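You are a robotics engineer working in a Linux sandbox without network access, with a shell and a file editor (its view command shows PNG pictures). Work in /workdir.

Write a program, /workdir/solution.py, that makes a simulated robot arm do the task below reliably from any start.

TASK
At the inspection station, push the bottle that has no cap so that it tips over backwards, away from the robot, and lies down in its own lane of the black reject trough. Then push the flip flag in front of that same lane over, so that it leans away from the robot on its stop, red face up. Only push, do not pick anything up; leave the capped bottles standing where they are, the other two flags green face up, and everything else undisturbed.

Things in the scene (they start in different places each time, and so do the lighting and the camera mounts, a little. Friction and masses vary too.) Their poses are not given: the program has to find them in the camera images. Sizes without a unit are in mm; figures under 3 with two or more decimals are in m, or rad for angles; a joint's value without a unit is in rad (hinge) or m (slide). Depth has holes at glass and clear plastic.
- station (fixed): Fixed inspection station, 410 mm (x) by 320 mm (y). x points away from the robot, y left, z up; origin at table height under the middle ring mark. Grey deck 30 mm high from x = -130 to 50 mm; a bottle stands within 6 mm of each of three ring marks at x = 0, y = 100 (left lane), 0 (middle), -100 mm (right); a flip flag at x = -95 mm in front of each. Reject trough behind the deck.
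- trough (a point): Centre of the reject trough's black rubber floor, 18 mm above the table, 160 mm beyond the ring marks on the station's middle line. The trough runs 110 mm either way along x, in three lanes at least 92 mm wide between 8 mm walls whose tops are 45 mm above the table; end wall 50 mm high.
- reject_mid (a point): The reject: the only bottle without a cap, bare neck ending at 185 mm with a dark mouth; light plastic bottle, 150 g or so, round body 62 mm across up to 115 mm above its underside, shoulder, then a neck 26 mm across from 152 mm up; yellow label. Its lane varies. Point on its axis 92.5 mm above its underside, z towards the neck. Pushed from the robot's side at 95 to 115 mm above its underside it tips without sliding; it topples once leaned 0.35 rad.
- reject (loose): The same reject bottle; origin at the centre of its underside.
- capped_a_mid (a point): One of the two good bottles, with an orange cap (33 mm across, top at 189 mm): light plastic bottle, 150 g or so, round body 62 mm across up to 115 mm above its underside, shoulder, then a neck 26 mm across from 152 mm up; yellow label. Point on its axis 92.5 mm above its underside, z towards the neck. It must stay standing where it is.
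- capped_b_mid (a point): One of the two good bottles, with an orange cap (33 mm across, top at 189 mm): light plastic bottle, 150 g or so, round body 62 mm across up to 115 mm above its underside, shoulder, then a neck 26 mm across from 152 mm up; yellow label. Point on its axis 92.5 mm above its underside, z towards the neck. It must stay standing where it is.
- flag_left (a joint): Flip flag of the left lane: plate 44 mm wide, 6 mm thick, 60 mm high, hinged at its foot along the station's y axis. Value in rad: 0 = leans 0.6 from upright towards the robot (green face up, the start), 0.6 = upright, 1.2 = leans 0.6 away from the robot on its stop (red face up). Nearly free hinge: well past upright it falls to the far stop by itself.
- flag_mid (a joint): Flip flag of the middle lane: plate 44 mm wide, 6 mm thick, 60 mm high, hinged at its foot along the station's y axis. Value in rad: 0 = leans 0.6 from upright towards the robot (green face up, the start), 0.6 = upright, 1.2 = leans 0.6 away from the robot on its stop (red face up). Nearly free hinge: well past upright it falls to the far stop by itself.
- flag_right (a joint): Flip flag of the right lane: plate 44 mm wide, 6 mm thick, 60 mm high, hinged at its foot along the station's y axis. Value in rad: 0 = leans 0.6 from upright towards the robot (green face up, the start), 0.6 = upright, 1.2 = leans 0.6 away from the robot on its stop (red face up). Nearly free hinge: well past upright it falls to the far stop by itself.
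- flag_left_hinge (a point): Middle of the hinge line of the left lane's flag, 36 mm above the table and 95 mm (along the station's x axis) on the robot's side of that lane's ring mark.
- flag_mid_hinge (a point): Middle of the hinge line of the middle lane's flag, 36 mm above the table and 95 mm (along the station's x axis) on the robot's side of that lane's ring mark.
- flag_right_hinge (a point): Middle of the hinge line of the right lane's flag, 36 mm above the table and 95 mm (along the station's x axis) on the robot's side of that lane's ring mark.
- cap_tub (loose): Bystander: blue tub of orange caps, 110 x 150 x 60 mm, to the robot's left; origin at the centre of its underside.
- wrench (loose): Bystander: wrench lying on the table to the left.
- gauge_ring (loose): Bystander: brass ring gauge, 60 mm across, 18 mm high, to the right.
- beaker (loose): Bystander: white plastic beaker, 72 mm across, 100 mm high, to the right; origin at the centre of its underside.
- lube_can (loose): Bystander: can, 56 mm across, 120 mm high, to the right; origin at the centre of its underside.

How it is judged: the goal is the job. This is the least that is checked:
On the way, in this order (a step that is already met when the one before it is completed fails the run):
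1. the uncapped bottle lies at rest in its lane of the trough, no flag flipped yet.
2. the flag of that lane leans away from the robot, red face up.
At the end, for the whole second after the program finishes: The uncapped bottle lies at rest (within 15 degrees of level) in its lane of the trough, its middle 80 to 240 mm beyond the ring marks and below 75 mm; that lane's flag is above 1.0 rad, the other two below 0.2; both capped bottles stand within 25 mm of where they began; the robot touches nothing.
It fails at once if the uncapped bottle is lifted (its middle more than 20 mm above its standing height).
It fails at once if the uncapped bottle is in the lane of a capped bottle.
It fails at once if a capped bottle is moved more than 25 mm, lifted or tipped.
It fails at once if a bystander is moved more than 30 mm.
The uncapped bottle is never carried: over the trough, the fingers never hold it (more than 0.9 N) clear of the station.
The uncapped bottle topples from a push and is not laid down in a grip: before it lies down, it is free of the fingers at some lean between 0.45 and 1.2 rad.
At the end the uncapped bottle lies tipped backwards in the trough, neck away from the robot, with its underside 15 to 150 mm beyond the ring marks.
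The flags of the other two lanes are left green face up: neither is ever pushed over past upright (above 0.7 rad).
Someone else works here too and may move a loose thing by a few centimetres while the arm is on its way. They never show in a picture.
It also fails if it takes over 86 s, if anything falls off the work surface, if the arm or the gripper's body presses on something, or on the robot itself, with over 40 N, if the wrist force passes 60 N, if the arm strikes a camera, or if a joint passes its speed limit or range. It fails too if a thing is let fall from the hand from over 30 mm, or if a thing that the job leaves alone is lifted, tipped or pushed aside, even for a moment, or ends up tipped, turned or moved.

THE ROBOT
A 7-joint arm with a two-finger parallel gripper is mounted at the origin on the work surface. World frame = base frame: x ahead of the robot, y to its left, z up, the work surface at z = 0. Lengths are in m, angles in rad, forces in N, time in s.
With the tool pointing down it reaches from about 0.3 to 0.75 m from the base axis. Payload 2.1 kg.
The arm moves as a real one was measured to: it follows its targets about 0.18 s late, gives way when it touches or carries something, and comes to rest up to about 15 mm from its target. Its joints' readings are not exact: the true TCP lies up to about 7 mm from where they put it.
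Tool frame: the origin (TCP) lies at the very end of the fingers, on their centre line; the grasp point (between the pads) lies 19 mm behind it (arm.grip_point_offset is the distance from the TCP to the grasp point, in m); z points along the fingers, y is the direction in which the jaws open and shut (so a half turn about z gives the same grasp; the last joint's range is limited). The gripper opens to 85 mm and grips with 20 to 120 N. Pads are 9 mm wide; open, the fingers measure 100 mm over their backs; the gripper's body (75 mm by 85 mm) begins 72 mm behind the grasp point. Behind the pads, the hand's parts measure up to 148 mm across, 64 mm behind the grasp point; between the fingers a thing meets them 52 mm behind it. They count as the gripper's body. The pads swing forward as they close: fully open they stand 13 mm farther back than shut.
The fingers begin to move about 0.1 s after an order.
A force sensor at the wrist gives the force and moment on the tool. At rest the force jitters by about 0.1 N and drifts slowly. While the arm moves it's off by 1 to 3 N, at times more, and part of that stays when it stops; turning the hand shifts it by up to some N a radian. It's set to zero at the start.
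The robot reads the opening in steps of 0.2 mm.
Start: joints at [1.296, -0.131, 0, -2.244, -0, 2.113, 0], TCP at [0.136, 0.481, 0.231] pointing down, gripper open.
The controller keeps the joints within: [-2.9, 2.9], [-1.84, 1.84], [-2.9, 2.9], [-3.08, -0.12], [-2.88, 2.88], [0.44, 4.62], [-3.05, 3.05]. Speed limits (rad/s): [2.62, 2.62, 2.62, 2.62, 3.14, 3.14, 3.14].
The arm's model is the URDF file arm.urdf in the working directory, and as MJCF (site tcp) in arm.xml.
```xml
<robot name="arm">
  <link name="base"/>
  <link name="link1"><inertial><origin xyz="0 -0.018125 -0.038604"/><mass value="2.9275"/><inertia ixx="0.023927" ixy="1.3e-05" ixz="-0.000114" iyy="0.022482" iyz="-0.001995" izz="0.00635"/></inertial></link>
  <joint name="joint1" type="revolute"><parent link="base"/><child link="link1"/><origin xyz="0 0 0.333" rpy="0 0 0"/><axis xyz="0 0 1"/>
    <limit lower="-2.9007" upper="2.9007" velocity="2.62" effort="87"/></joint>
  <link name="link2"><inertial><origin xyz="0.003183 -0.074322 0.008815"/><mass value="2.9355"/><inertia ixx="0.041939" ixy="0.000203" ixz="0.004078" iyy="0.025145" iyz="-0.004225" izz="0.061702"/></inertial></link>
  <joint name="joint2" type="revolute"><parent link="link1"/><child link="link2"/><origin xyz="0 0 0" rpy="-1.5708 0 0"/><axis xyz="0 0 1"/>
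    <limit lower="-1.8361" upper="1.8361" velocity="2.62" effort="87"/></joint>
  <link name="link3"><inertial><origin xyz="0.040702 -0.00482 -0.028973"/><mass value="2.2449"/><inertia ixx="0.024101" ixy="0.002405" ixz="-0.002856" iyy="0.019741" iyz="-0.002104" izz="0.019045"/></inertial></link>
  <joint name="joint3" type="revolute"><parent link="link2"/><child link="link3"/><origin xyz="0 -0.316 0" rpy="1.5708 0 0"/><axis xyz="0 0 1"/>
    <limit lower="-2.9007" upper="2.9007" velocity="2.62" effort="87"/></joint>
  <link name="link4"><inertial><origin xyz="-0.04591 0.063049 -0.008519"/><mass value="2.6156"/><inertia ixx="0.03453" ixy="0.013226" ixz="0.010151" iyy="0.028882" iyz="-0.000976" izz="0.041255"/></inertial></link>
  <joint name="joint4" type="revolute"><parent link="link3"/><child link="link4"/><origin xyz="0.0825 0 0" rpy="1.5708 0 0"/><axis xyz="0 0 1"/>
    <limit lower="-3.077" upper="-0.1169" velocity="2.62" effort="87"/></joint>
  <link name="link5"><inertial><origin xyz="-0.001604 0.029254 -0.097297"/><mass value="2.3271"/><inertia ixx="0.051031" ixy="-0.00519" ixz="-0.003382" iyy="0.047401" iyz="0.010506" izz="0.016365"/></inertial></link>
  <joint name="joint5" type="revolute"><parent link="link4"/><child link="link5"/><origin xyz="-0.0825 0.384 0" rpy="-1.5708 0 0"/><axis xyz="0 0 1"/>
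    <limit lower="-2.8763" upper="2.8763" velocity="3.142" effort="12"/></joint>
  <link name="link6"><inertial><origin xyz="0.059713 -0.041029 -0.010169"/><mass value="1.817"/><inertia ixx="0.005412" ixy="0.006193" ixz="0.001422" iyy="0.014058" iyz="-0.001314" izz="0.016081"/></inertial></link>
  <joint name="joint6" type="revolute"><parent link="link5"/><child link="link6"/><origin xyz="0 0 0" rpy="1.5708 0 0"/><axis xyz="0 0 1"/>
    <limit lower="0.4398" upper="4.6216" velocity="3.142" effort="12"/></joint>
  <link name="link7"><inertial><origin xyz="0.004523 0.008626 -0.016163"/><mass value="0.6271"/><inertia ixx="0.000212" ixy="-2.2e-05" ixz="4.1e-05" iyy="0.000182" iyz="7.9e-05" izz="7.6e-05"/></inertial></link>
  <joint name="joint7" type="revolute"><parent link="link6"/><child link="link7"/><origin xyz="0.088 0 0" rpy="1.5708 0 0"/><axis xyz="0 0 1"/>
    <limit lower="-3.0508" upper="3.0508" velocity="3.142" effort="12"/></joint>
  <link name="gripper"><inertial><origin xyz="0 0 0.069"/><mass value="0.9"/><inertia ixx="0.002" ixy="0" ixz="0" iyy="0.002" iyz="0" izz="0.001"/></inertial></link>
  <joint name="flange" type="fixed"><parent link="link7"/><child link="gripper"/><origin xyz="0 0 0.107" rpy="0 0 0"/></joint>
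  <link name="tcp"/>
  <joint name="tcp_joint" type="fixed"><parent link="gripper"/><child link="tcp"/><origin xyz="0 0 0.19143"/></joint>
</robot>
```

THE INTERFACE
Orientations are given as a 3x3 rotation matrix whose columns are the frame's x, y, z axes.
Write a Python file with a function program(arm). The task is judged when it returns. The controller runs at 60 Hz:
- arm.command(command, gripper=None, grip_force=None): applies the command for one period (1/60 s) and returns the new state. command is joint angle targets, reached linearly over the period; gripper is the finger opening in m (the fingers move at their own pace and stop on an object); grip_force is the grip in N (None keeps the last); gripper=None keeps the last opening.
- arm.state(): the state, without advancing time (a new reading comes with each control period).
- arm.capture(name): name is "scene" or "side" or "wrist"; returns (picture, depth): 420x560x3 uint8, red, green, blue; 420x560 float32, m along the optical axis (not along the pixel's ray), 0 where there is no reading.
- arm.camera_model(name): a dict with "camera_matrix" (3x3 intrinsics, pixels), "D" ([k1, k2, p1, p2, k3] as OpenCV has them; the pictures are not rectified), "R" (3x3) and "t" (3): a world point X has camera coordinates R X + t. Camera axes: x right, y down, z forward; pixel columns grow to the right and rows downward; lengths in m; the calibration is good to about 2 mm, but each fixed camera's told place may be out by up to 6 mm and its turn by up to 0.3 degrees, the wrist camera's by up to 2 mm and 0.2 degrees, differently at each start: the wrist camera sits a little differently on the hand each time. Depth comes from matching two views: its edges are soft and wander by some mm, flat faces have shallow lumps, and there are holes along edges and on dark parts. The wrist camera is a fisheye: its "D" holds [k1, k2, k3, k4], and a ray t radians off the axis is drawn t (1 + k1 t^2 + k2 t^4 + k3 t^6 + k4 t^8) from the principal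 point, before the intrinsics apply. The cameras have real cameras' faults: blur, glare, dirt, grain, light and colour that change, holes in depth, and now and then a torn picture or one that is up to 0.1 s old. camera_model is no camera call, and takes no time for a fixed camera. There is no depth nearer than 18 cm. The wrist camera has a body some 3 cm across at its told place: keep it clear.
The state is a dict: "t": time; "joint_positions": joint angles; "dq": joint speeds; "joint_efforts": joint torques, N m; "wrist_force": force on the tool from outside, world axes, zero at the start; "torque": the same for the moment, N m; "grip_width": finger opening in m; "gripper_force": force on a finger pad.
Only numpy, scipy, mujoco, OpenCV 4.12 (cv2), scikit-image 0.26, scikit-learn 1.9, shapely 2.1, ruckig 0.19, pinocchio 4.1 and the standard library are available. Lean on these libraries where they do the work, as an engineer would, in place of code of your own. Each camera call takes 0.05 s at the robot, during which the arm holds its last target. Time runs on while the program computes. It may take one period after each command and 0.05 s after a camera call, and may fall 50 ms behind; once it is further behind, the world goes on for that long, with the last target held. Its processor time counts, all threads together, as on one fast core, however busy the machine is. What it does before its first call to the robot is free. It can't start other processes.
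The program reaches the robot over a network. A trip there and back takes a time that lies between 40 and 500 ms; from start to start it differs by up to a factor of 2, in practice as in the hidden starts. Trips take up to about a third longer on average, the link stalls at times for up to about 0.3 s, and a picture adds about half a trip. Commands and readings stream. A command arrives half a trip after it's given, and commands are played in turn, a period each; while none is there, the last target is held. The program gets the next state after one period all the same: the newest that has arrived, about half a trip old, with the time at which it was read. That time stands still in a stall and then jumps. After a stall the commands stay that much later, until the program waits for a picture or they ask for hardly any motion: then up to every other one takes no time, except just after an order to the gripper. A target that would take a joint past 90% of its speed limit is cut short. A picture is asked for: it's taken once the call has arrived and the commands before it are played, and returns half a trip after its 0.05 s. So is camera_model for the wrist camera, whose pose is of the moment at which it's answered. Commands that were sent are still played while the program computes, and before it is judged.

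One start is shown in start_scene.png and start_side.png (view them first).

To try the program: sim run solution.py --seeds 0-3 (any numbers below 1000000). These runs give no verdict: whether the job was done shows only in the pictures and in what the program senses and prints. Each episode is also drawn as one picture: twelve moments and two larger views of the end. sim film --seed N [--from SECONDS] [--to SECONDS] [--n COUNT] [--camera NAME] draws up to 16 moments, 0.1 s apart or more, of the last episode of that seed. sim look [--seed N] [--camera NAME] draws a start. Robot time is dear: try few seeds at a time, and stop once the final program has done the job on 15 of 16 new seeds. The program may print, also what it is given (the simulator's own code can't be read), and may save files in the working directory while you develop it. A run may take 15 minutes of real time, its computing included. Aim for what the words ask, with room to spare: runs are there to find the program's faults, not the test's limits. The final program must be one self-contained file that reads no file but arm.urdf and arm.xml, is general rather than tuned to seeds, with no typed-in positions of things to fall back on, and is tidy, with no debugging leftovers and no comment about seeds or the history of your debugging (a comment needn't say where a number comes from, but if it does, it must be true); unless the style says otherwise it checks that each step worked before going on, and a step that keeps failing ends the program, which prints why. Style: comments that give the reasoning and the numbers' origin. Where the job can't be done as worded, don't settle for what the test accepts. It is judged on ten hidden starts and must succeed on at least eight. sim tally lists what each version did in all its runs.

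View /workdir/start_scene.png

View /workdir/start_side.png

```bash
cd /workdir; ls -la; cat arm.xml; sim --help; nproc
```

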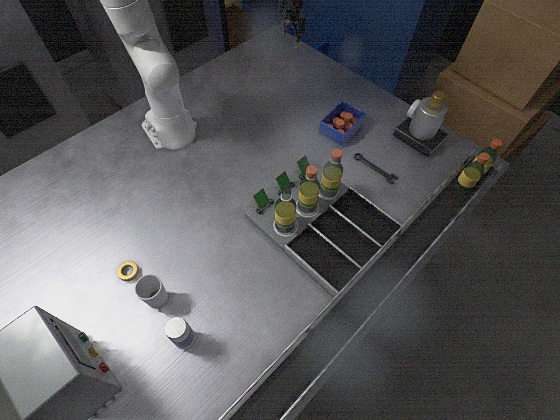

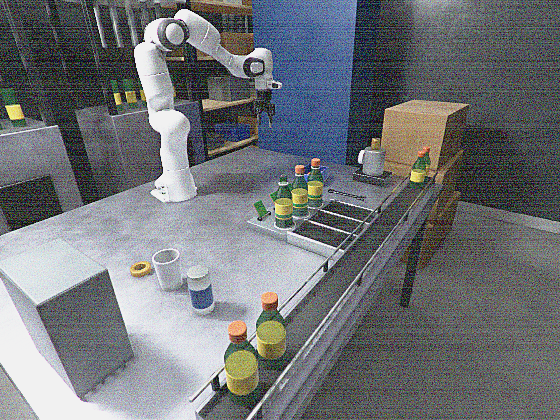

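```text
total 1096
drwxr-xr-x  3 agent agent   4096 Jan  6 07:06 .
drwxr-xr-x 23 root  root    4096 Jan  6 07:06 ..
-rw-r--r--  1 agent agent   3549 Jan  1  1970 arm.urdf
-rw-r--r--  1 agent agent   2523 Jan  1  1970 arm.xml
drwxr-xr-x  2 agent agent   4096 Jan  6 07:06 pics
-rw-r--r--  1 agent agent 472424 Jan  1  1970 start_scene.png
-rw-r--r--  1 agent agent 623047 Jan  1  1970 start_side.png
<mujoco model="arm">
  <compiler angle="radian" eulerseq="XYZ"/>
  <worldbody>
    <body name="link1" pos="0 0 0.333" euler="0 0 0">
      <joint name="joint1" axis="0 0 1" range="-2.9007 2.9007" armature="0.0803"/>
      <inertial pos="0 -0.018125 -0.038604" mass="2.9275" fullinertia="0.023927 0.022482 0.00635 1.3e-05 -0.000114 -0.001995"/>
      <body name="link2" pos="0 0 0" euler="-1.5708 0 0">
        <joint name="joint2" axis="0 0 1" range="-1.8361 1.8361" armature="0.0133"/>
        <inertial pos="0.003183 -0.074322 0.008815" mass="2.9355" fullinertia="0.041939 0.025145 0.061702 0.000203 0.004078 -0.004225"/>
        <body name="link3" pos="0 -0.316 0" euler="1.5708 0 0">
          <joint name="joint3" axis="0 0 1" range="-2.9007 2.9007" armature="0.0404"/>
          <inertial pos="0.040702 -0.00482 -0.028973" mass="2.2449" fullinertia="0.024101 0.019741 0.019045 0.002405 -0.002856 -0.002104"/>
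          <body name="link4" pos="0.0825 0 0" euler="1.5708 0 0">
            <joint name="joint4" axis="0 0 1" range="-3.077 -0.1169" armature="0.0903"/>
            <inertial pos="-0.04591 0.063049 -0.008519" mass="2.6156" fullinertia="0.03453 0.028882 0.041255 0.013226 0.010151 -0.000976"/>
            <body name="link5" pos="-0.0825 0.384 0" euler="-1.5708 0 0">
              <joint name="joint5" axis="0 0 1" range="-2.8763 2.8763" armature="0.109"/>
              <inertial pos="-0.001604 0.029254 -0.097297" mass="2.3271" fullinertia="0.051031 0.047401 0.016365 -0.00519 -0.003382 0.010506"/>
              <body name="link6" pos="0 0 0" euler="1.5708 0 0">
                <joint name="joint6" axis="0 0 1" range="0.4398 4.6216" armature="0.0854"/>
                <inertial pos="0.059713 -0.041029 -0.010169" mass="1.817" fullinertia="0.005412 0.014058 0.016081 0.006193 0.001422 -0.001314"/>
                <body name="link7" pos="0.088 0 0" euler="1.5708 0 0">
                  <joint name="joint7" axis="0 0 1" range="-3.0508 3.0508" armature="0.0305"/>
                  <inertial pos="0.004523 0.008626 -0.016163" mass="0.6271" fullinertia="0.000212 0.000182 7.6e-05 -2.2e-05 4.1e-05 7.9e-05"/>
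                  <body name="gripper" pos="0 0 0.107" euler="0 0 0">
                    <inertial pos="0 0 0.069" mass="0.9" diaginertia="0.002 0.002 0.001"/>
                    <site name="tcp" pos="0 0 0.19143"/>
                  </body>
                </body>
              </body>
            </body>
          </body>
        </body>
      </body>
    </body>
  </worldbody>
</mujoco>usage: sim [-h] {run,look,film,tally} ...

positional arguments:
  {run,look,film,tally}

options:
  -h, --help            show this help message and exit
4
```

```bash
cd /workdir; sim run --help; sim look --help; sim film --help; sim tally --help; ls pics
mkdir -p data
cat > cap.py <<'E'
import numpy as np, pickle, time, os
def program(arm):
    d={}
    s=arm.state(); print(s, arm.grip_point_offset)
    for n in ["scene","side","wrist"]:
        d[n]=[arm.capture(n) for _ in range(3)]
        d[n+"_m"]=arm.camera_model(n)
        print(n,d[n+"_m"], arm.state()["t"])
    d["s"]=arm.state()
    i=0
    while os.path.exists(f"data/c{i}.pkl"): i+=1
    pickle.dump(d,open(f"data/c{i}.pkl","wb"))
E
sim run cap.py --seeds 0
```

```text
usage: sim run [-h] [--seeds SEEDS] [--film] program

positional arguments:
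  program

options:
  -h, --help     show this help message and exit
  --seeds SEEDS
  --film
usage: sim look [-h] [--seed SEED] [--camera CAMERA]

options:
  -h, --help       show this help message and exit
  --seed SEED
  --camera CAMERA
usage: sim film [-h] [--seed SEED] [--from START] [--to STOP] [--n N]
                [--camera CAMERA]

options:
  -h, --help       show this help message and exit
  --seed SEED
  --from START
  --to STOP
  --n N
  --camera CAMERA
usage: sim tally [-h] [program]

positional arguments:
  program

options:
  -h, --help  show this help message and exit
seed 0: ran (5.15 s)
  peaks (forces smoothed over 0.04 s; joint_speed as a share of its limit): {'wrist_N': 0.06, 'joint_speed': 0.0}
  printed:
    {'t': 0.0, 'joint_positions': array([ 1.29599415e+00, -1.32134691e-01, -2.86408386e-05, -2.24295082e+00,
           -6.50543560e-08,  2.11255685e+00,  1.13097021e-05]), 'dq': array([-0.00055498, -0.00028619, -0.0003303 , -0.00016884,  0.00036491,
            0.00086218,  0.00012926]), 'joint_efforts': array([-1.07515381e-02, -2.59551323e+01, -1.20563525e-01,  2.29390509e+01,
            6.82038932e-01,  2.32669594e+00,  2.15546615e-01]), 'wrist_force': array([0., 0., 0.]), 'torque': array([-0.00229625, -0.0014853 , -0.00345393]), 'gripper_force': 0.0, 'grip_width': 0.08544} 0.0187
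    scene {'camera_matrix': array([[361.28166667,   0.        , 279.5       ],
           [  0.        , 361.28166667, 209.5       ],
           [  0.        ,   0.        ,   1.        ]]), 'D': array([-0.,  0.,  0.,  0.,  0.]), 'R': array([[ 0.72034608,  0.69360483,  0.00372391],
           [ 0.58260051, -0.60213117, -0.54590722],
           [-0.37640161,  0.39541168, -0.83783736]]), 't': array([-0.39513215, -0.27658434,  1.38407383])} 1.0917
    side {'camera_matrix': array([[320.55625,   0.     , 281.67   ],
           [  0.     , 320.6525 , 203.83875],
           [  0.     ,   0.     ,   1.     ]]), 'D': array([-0.0326 ,  0.03686, -0.00016, -0.00024, -0.01284]), 'R': array([[ 0.81002064,  0.58630025, -0.01088888],
           [ 0.26115373, -0.37730621, -0.88850366],
           [-0.52503836,  0.71686263, -0.45874032]]), 't': array([-0.45239064, -0.06160701,  1.49159167])} 2.3
    wrist {'camera_matrix': array([[366.8875,   0.    , 279.5   ],
           [  0.    , 366.625 , 209.5   ],
           [  0.    ,   0.    ,   1.    ]]), 'D': array([-0.012,  0.   ,  0.   ,  0.   ]), 'R': array([[-9.62651738e-01,  2.70742689e-01,  1.64229671e-04],
           [ 2.59582784e-01,  9.22798920e-01,  2.84708501e-01],
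           [ 7.69311942e-02,  2.74117765e-01, -9.58614126e-01]]), 't': array([ 0.00368083, -0.51492237,  0.26682672])} 3.7333
1 run
```

```bash
cd /workdir; sim run cap.py --seeds 1-5 | grep -v "^  *[\[0-9 -]" | cut -c1-200|head -40; ls pics data
cat > v.py <<'E'
import pickle,cv2,numpy as np
for i in range(6):
    d=pickle.load(open(f"data/c{i}.pkl","rb"))
    rows=[]
    for n in ["scene","side","wrist"]:
        im,de=d[n][0]
        dv=cv2.applyColorMap(np.clip(de/ (2 if n!="wrist" else 1)*255,0,255).astype(np.uint8),cv2.COLORMAP_TURBO); dv[de==0]=0
        rows.append(np.vstack([im[...,::-1],dv]))
    cv2.imwrite(f"data/v{i}.png",np.hstack(rows))
E
python v.py
```

View /workdir/data/v0.png

```text
seed 1: ran (4.55 s)
seed 2: ran (5.32 s)
seed 3: ran (4.65 s)
seed 4: ran (6.74 s)
seed 5: ran (5.44 s)
5 run
data:
c0.pkl
c1.pkl
c2.pkl
c3.pkl
c4.pkl
c5.pkl

pics:
```

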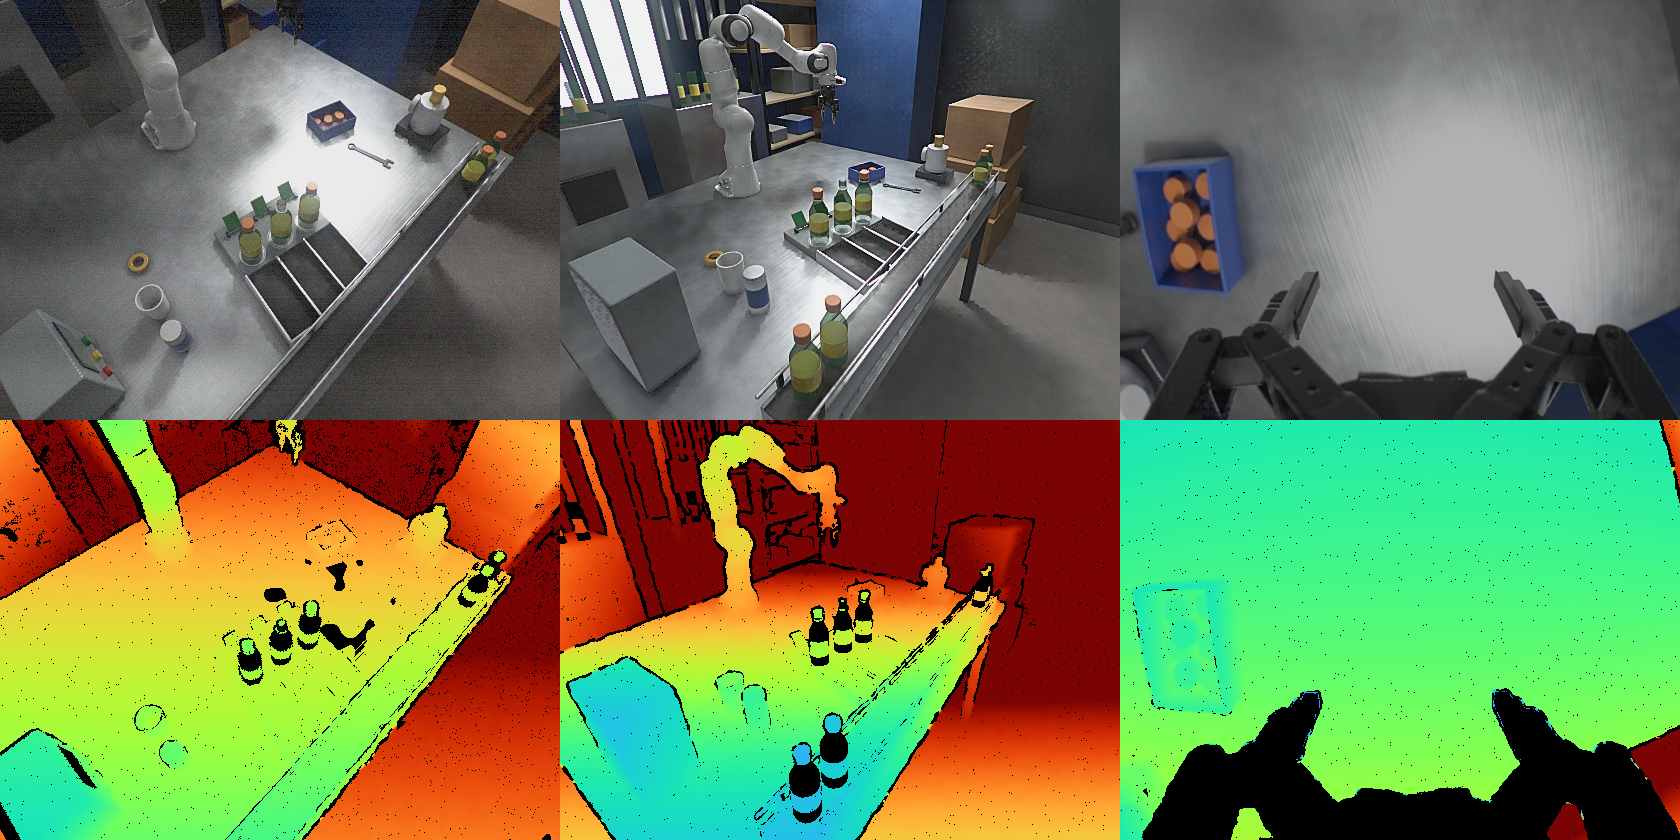

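```bash
cd /workdir; cat > v.py <<'E'
import pickle,cv2,numpy as np
rows=[]
for i in range(6):
    d=pickle.load(open(f"data/c{i}.pkl","rb"))
    r=[]
    for n,(x,y) in [("scene",(190,130)),("side",(200,130))]:
        im,de=d[n][0]
        r.append(cv2.resize(im[y:y+190,x:x+220,::-1],None,fx=2.2,fy=2.2,interpolation=cv2.INTER_CUBIC))
        m=d[n+"_m"]; print(n,-m["R"].T@m["t"])
    rows.append(np.hstack(r))
cv2.imwrite("data/v.png",np.vstack([np.hstack(rows[i:i+2]) for i in (0,2,4)]))
E
python v.py
```

View /workdir/data/v.png

```text
scene [ 0.96673768 -0.43975344  1.01011081]
side [ 1.16567751 -0.82727429  0.62458915]
scene [ 0.95626601 -0.41372551  1.0053181 ]
side [ 1.1830946  -0.81676676  0.6173853 ]
scene [ 0.93925878 -0.41351541  1.00463682]
side [ 1.16715486 -0.81892941  0.62853404]
scene [ 0.97976569 -0.42307605  0.99960592]
side [ 1.15869288 -0.81835742  0.61851659]
scene [ 0.95088853 -0.41900537  1.01054886]
side [ 1.18215569 -0.82983946  0.62041166]
scene [ 0.97891095 -0.41856545  1.00668911]
side [ 1.17210181 -0.83028462  0.63869868]
```

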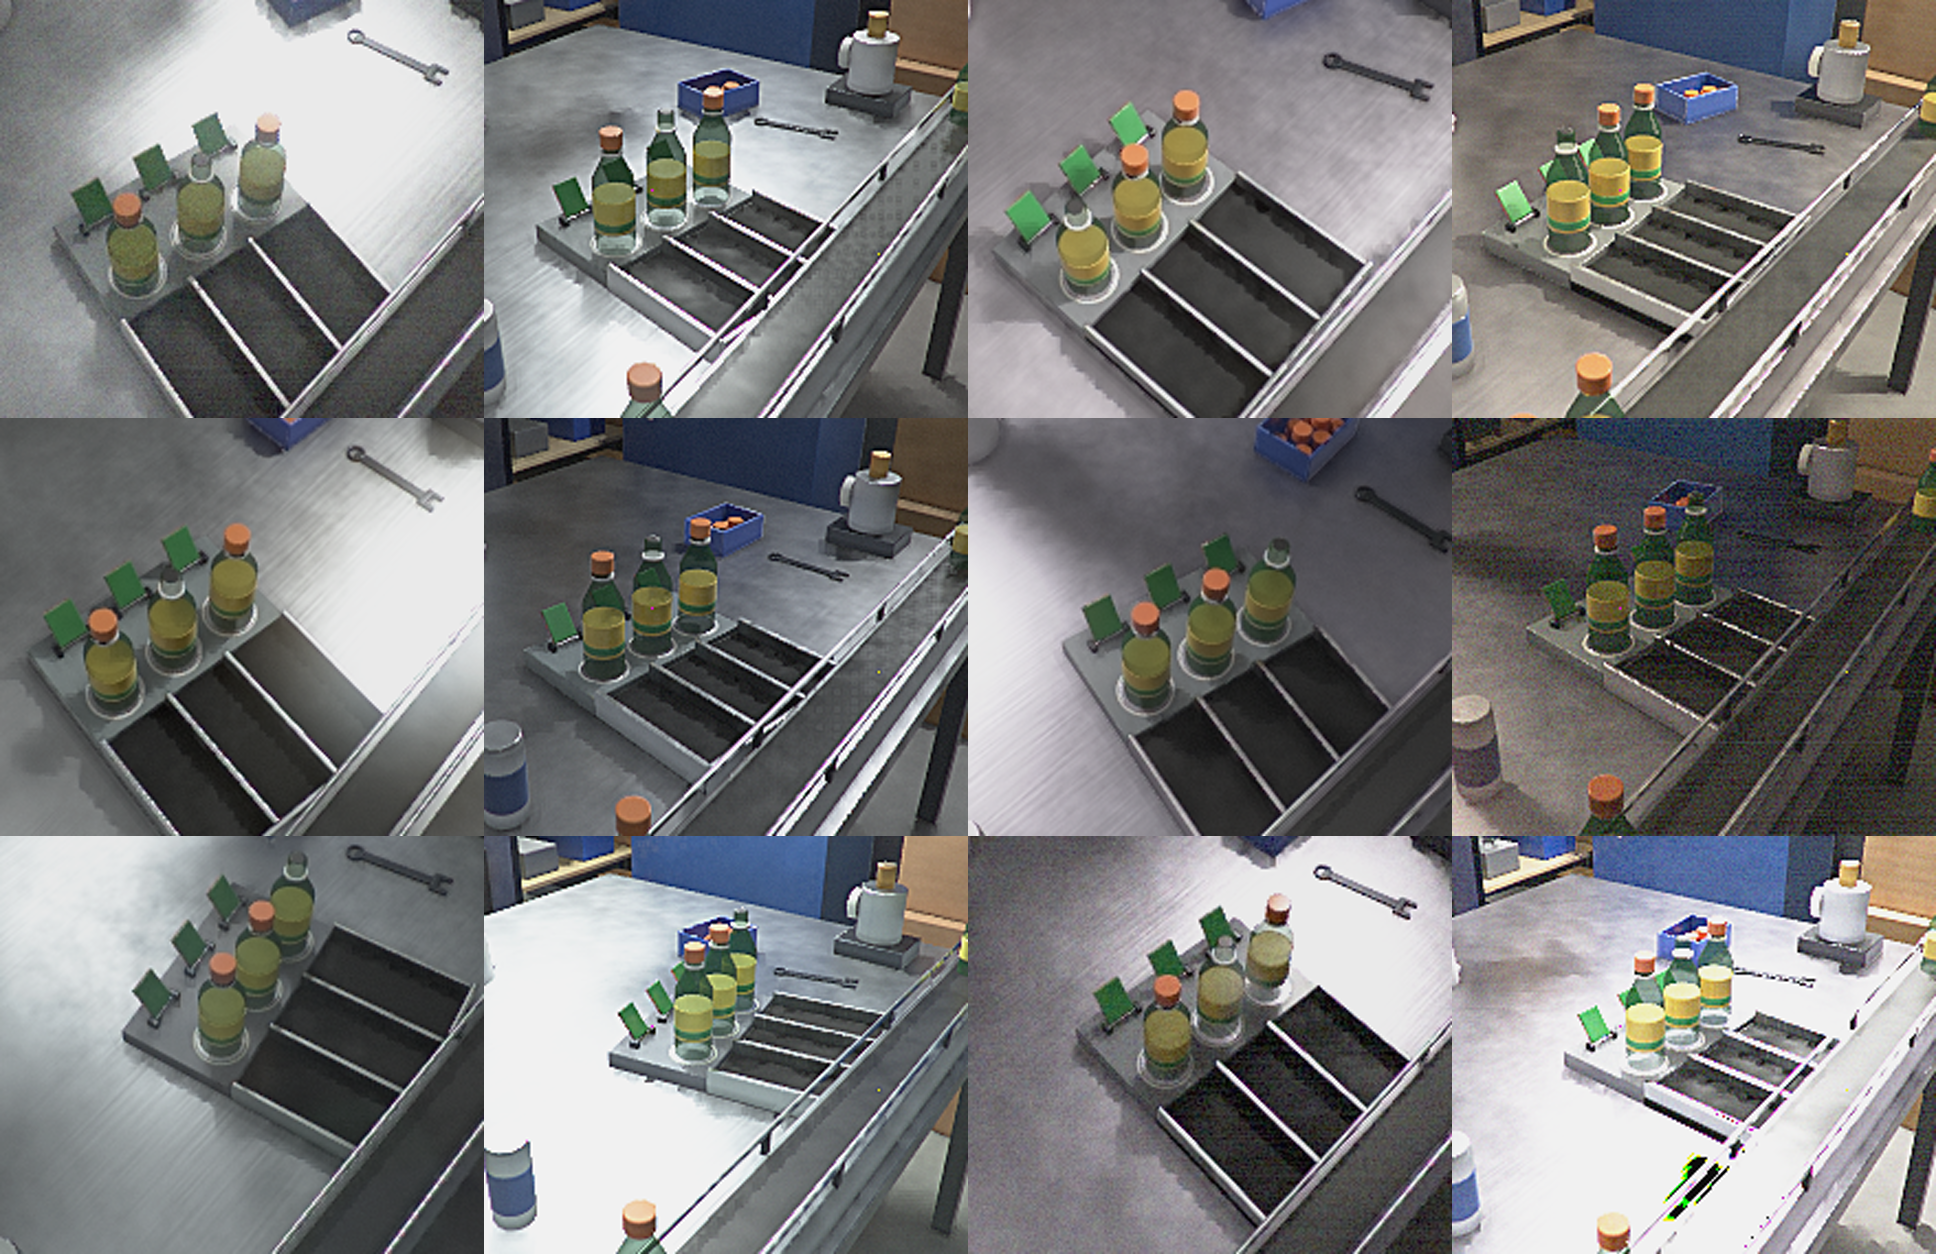

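```bash
cd /workdir; cat > util.py <<'E'
import pickle,cv2,numpy as np
def rays(m,fish):
    u,v=np.meshgrid(np.arange(560),np.arange(420))
    p=np.stack([u,v],-1).reshape(-1,1,2).astype(np.float64)
    f=cv2.fisheye.undistortPoints if fish else cv2.undistortPoints
    xy=f(p,m["camera_matrix"],m["D"]).reshape(420,560,2)
    return np.dstack([xy,np.ones((420,560))])
def cloud(de,m,fish=False):
    return (rays(m,fish)*de[...,None]-m["t"])@m["R"]
def top(P,C,ok,x0=0.25,x1=0.95,y0=-0.35,y1=0.35,res=0.0015,r=1):
    P=P[ok];C=C[ok];o=np.argsort(P[:,2]);P=P[o];C=C[o]
    H=int((x1-x0)/res);W=int((y1-y0)/res)
    im=np.zeros((H,W,3),np.uint8);hm=im.copy()
    i=((x1-P[:,0])/res).astype(int);j=((y1-P[:,1])/res).astype(int)
    k=(i>=0)&(i<H-1)&(j>=0)&(j<W-1)
    hc=cv2.applyColorMap(np.clip((P[k,2]+.01)/.24*255,0,255).astype(np.uint8)[:,None],cv2.COLORMAP_TURBO)[:,0]
    for a in range(r+1):
      for b in range(r+1):
        im[i[k]+a,j[k]+b]=C[k][:,::-1];hm[i[k]+a,j[k]+b]=hc
    return im,hm
E
cat > v.py <<'E'
from util import *
rows=[]
for i in (0,3,4):
    d=pickle.load(open(f"data/c{i}.pkl","rb"))
    r=[]
    for n in ["scene","side"]:
        im,de=d[n][0]
        P=cloud(de,d[n+"_m"])
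        r+=top(P,im,(de>0)&(P[...,2]<.3))
    rows.append(np.hstack(r))
cv2.imwrite("data/v.png",np.vstack(rows))
E
python v.py
```

View /workdir/data/v.png

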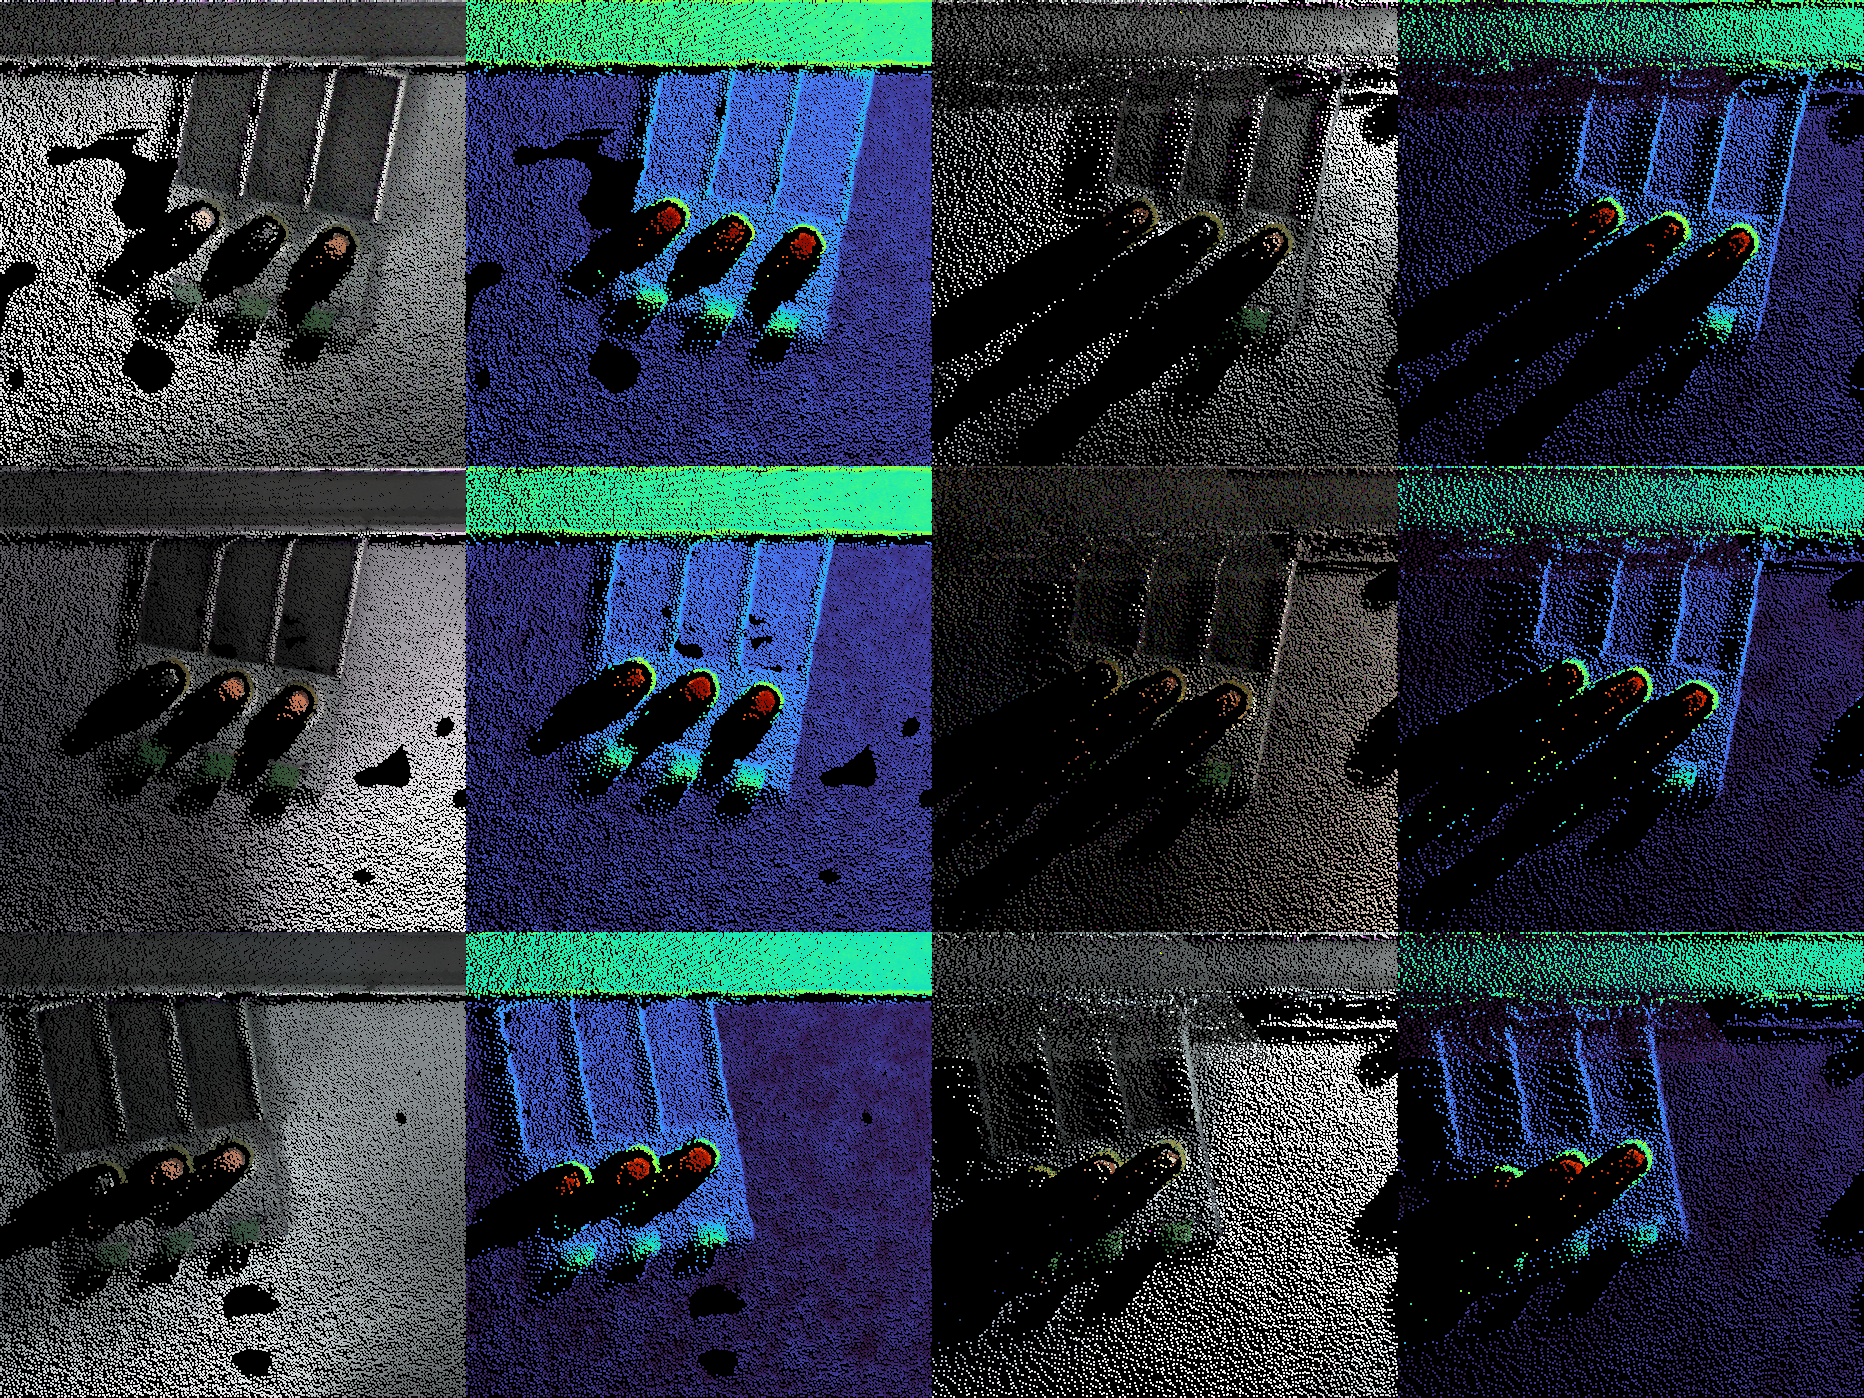

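```bash
cd /workdir; cat > lib.py <<'E'
import cv2, mujoco, numpy as np
from scipy.optimize import least_squares
from scipy.spatial.transform import Rotation, Slerp
DT=1/60
class Kin:
    def __init__(s):
        s.m=mujoco.MjModel.from_xml_path("arm.xml"); s.d=mujoco.MjData(s.m); s.J=np.zeros((6,7))
    def fk(s,q):
        s.d.qpos[:]=q; mujoco.mj_kinematics(s.m,s.d)
        return s.d.site_xpos[0].copy(), s.d.site_xmat[0].reshape(3,3).copy()
    def ik(s,p,R,q):
        q=q.copy()
        for _ in range(60):
            p0,R0=s.fk(q)
            e=np.r_[p-p0,cv2.Rodrigues(R@R0.T)[0].ravel()]
            if np.abs(e).max()<2e-5: break
            mujoco.mj_comPos(s.m,s.d); mujoco.mj_jacSite(s.m,s.d,s.J[:3],s.J[3:],0)
            dq=s.J.T@np.linalg.solve(s.J@s.J.T+1e-4*np.eye(6),e)
            q+=dq*min(1,.3/np.abs(dq).max())
        return q
def rz(a): return Rotation.from_euler("z",a).as_matrix()
BOX=np.array([[-.13,.05,-.16,.16,.03],[.05,.27,-.16,.16,.018],[.27,.28,-.16,.16,.05],[.05,.27,-.054,-.046,.045],[.05,.27,.046,.054,.045],[.05,.27,.152,.16,.045],[.05,.27,-.16,-.152,.045]])
def coarse(P):
    c=.005;x0,y0=.1,-.6;n=(180,240)
    P=P[(P[:,2]>-.03)&(P[:,2]<.06)]
    ij=((P[:,:2]-[x0,y0])/c).astype(int);k=(ij>=0).all(1)&(ij<n).all(1);ij=ij[k];z=P[k,2]
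    H=np.zeros(n,np.float32);W=H.copy()
    np.add.at(H,tuple(ij.T),z);np.add.at(W,tuple(ij.T),1)
    H=H/np.maximum(W,1); S=np.where(W>0,np.where(H>.011,1,-1),0).astype(np.float32)
    g=np.arange(-70,71)*c;X,Y=np.meshgrid(g,g,indexing="ij");best=(-1,)
    for a in np.arange(-.7,.71,.04):
        x=np.cos(a)*X+np.sin(a)*Y;y=-np.sin(a)*X+np.cos(a)*Y
        ins=(x>-.13)&(x<.28)&(abs(y)<.16); rim=(x>-.17)&(x<.28)&(abs(y)<.2)&~ins
        r=cv2.filter2D(S,-1,(ins*1.-2*rim).astype(np.float32),borderType=cv2.BORDER_CONSTANT)
        i,j=np.unravel_index(r.argmax(),r.shape)
        if r[i,j]>best[0]: best=(r[i,j],x0+(i+.5)*c,y0+(j+.5)*c,a)
    return best
E
cat > t.py <<'E'
from util import *
from lib import *
import time
k=Kin()
for i in range(6):
    d=pickle.load(open(f"data/c{i}.pkl","rb"))
    im,de=d["scene"][0];P=cloud(de,d["scene_m"])[de>0]
    t=time.time();print(np.round(coarse(P),3),time.time()-t)
    p,R=k.fk(d["s"]["joint_positions"]);m=d["wrist_m"]
    print("   cam in tcp",np.round(R.T@(-m["R"].T@m["t"]-p),4), np.round(Rotation.from_matrix(R.T@m["R"].T).as_rotvec(),4))
print(R)
E
python t.py
```

```text
[ 5.495e+03  5.480e-01 -4.700e-02 -1.800e-01] 0.8266615867614746
   cam in tcp [-0.0825  0.0035 -0.1704] [-0.2251  0.2254 -1.5597]
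[ 4.707e+03  5.180e-01 -5.700e-02  6.000e-02] 0.8246841430664062
   cam in tcp [-0.0825  0.0035 -0.1704] [-0.2251  0.2255 -1.5597]
[ 6.084e+03  5.220e-01 -3.200e-02 -1.400e-01] 0.6636979579925537
   cam in tcp [-0.0825  0.0035 -0.1704] [-0.2251  0.2255 -1.5597]
[ 5.653e+03  5.580e-01  1.300e-02 -1.800e-01] 0.6659011840820312
   cam in tcp [-0.0825  0.0035 -0.1704] [-0.225   0.2254 -1.5597]
[5.766e+03 5.580e-01 9.300e-02 1.800e-01] 0.6116237640380859
   cam in tcp [-0.0825  0.0035 -0.1704] [-0.2251  0.2255 -1.5597]
[ 5.664e+03  5.620e-01  6.200e-02 -6.000e-02] 0.6218888759613037
   cam in tcp [-0.0825  0.0035 -0.1704] [-0.2251  0.2255 -1.5597]
[[ 2.71367186e-01  9.62475783e-01  4.66863142e-04]
 [ 9.62474312e-01 -2.71367587e-01  1.68276622e-03]
 [ 1.74631326e-03 -7.30375305e-06 -9.99998475e-01]]
```

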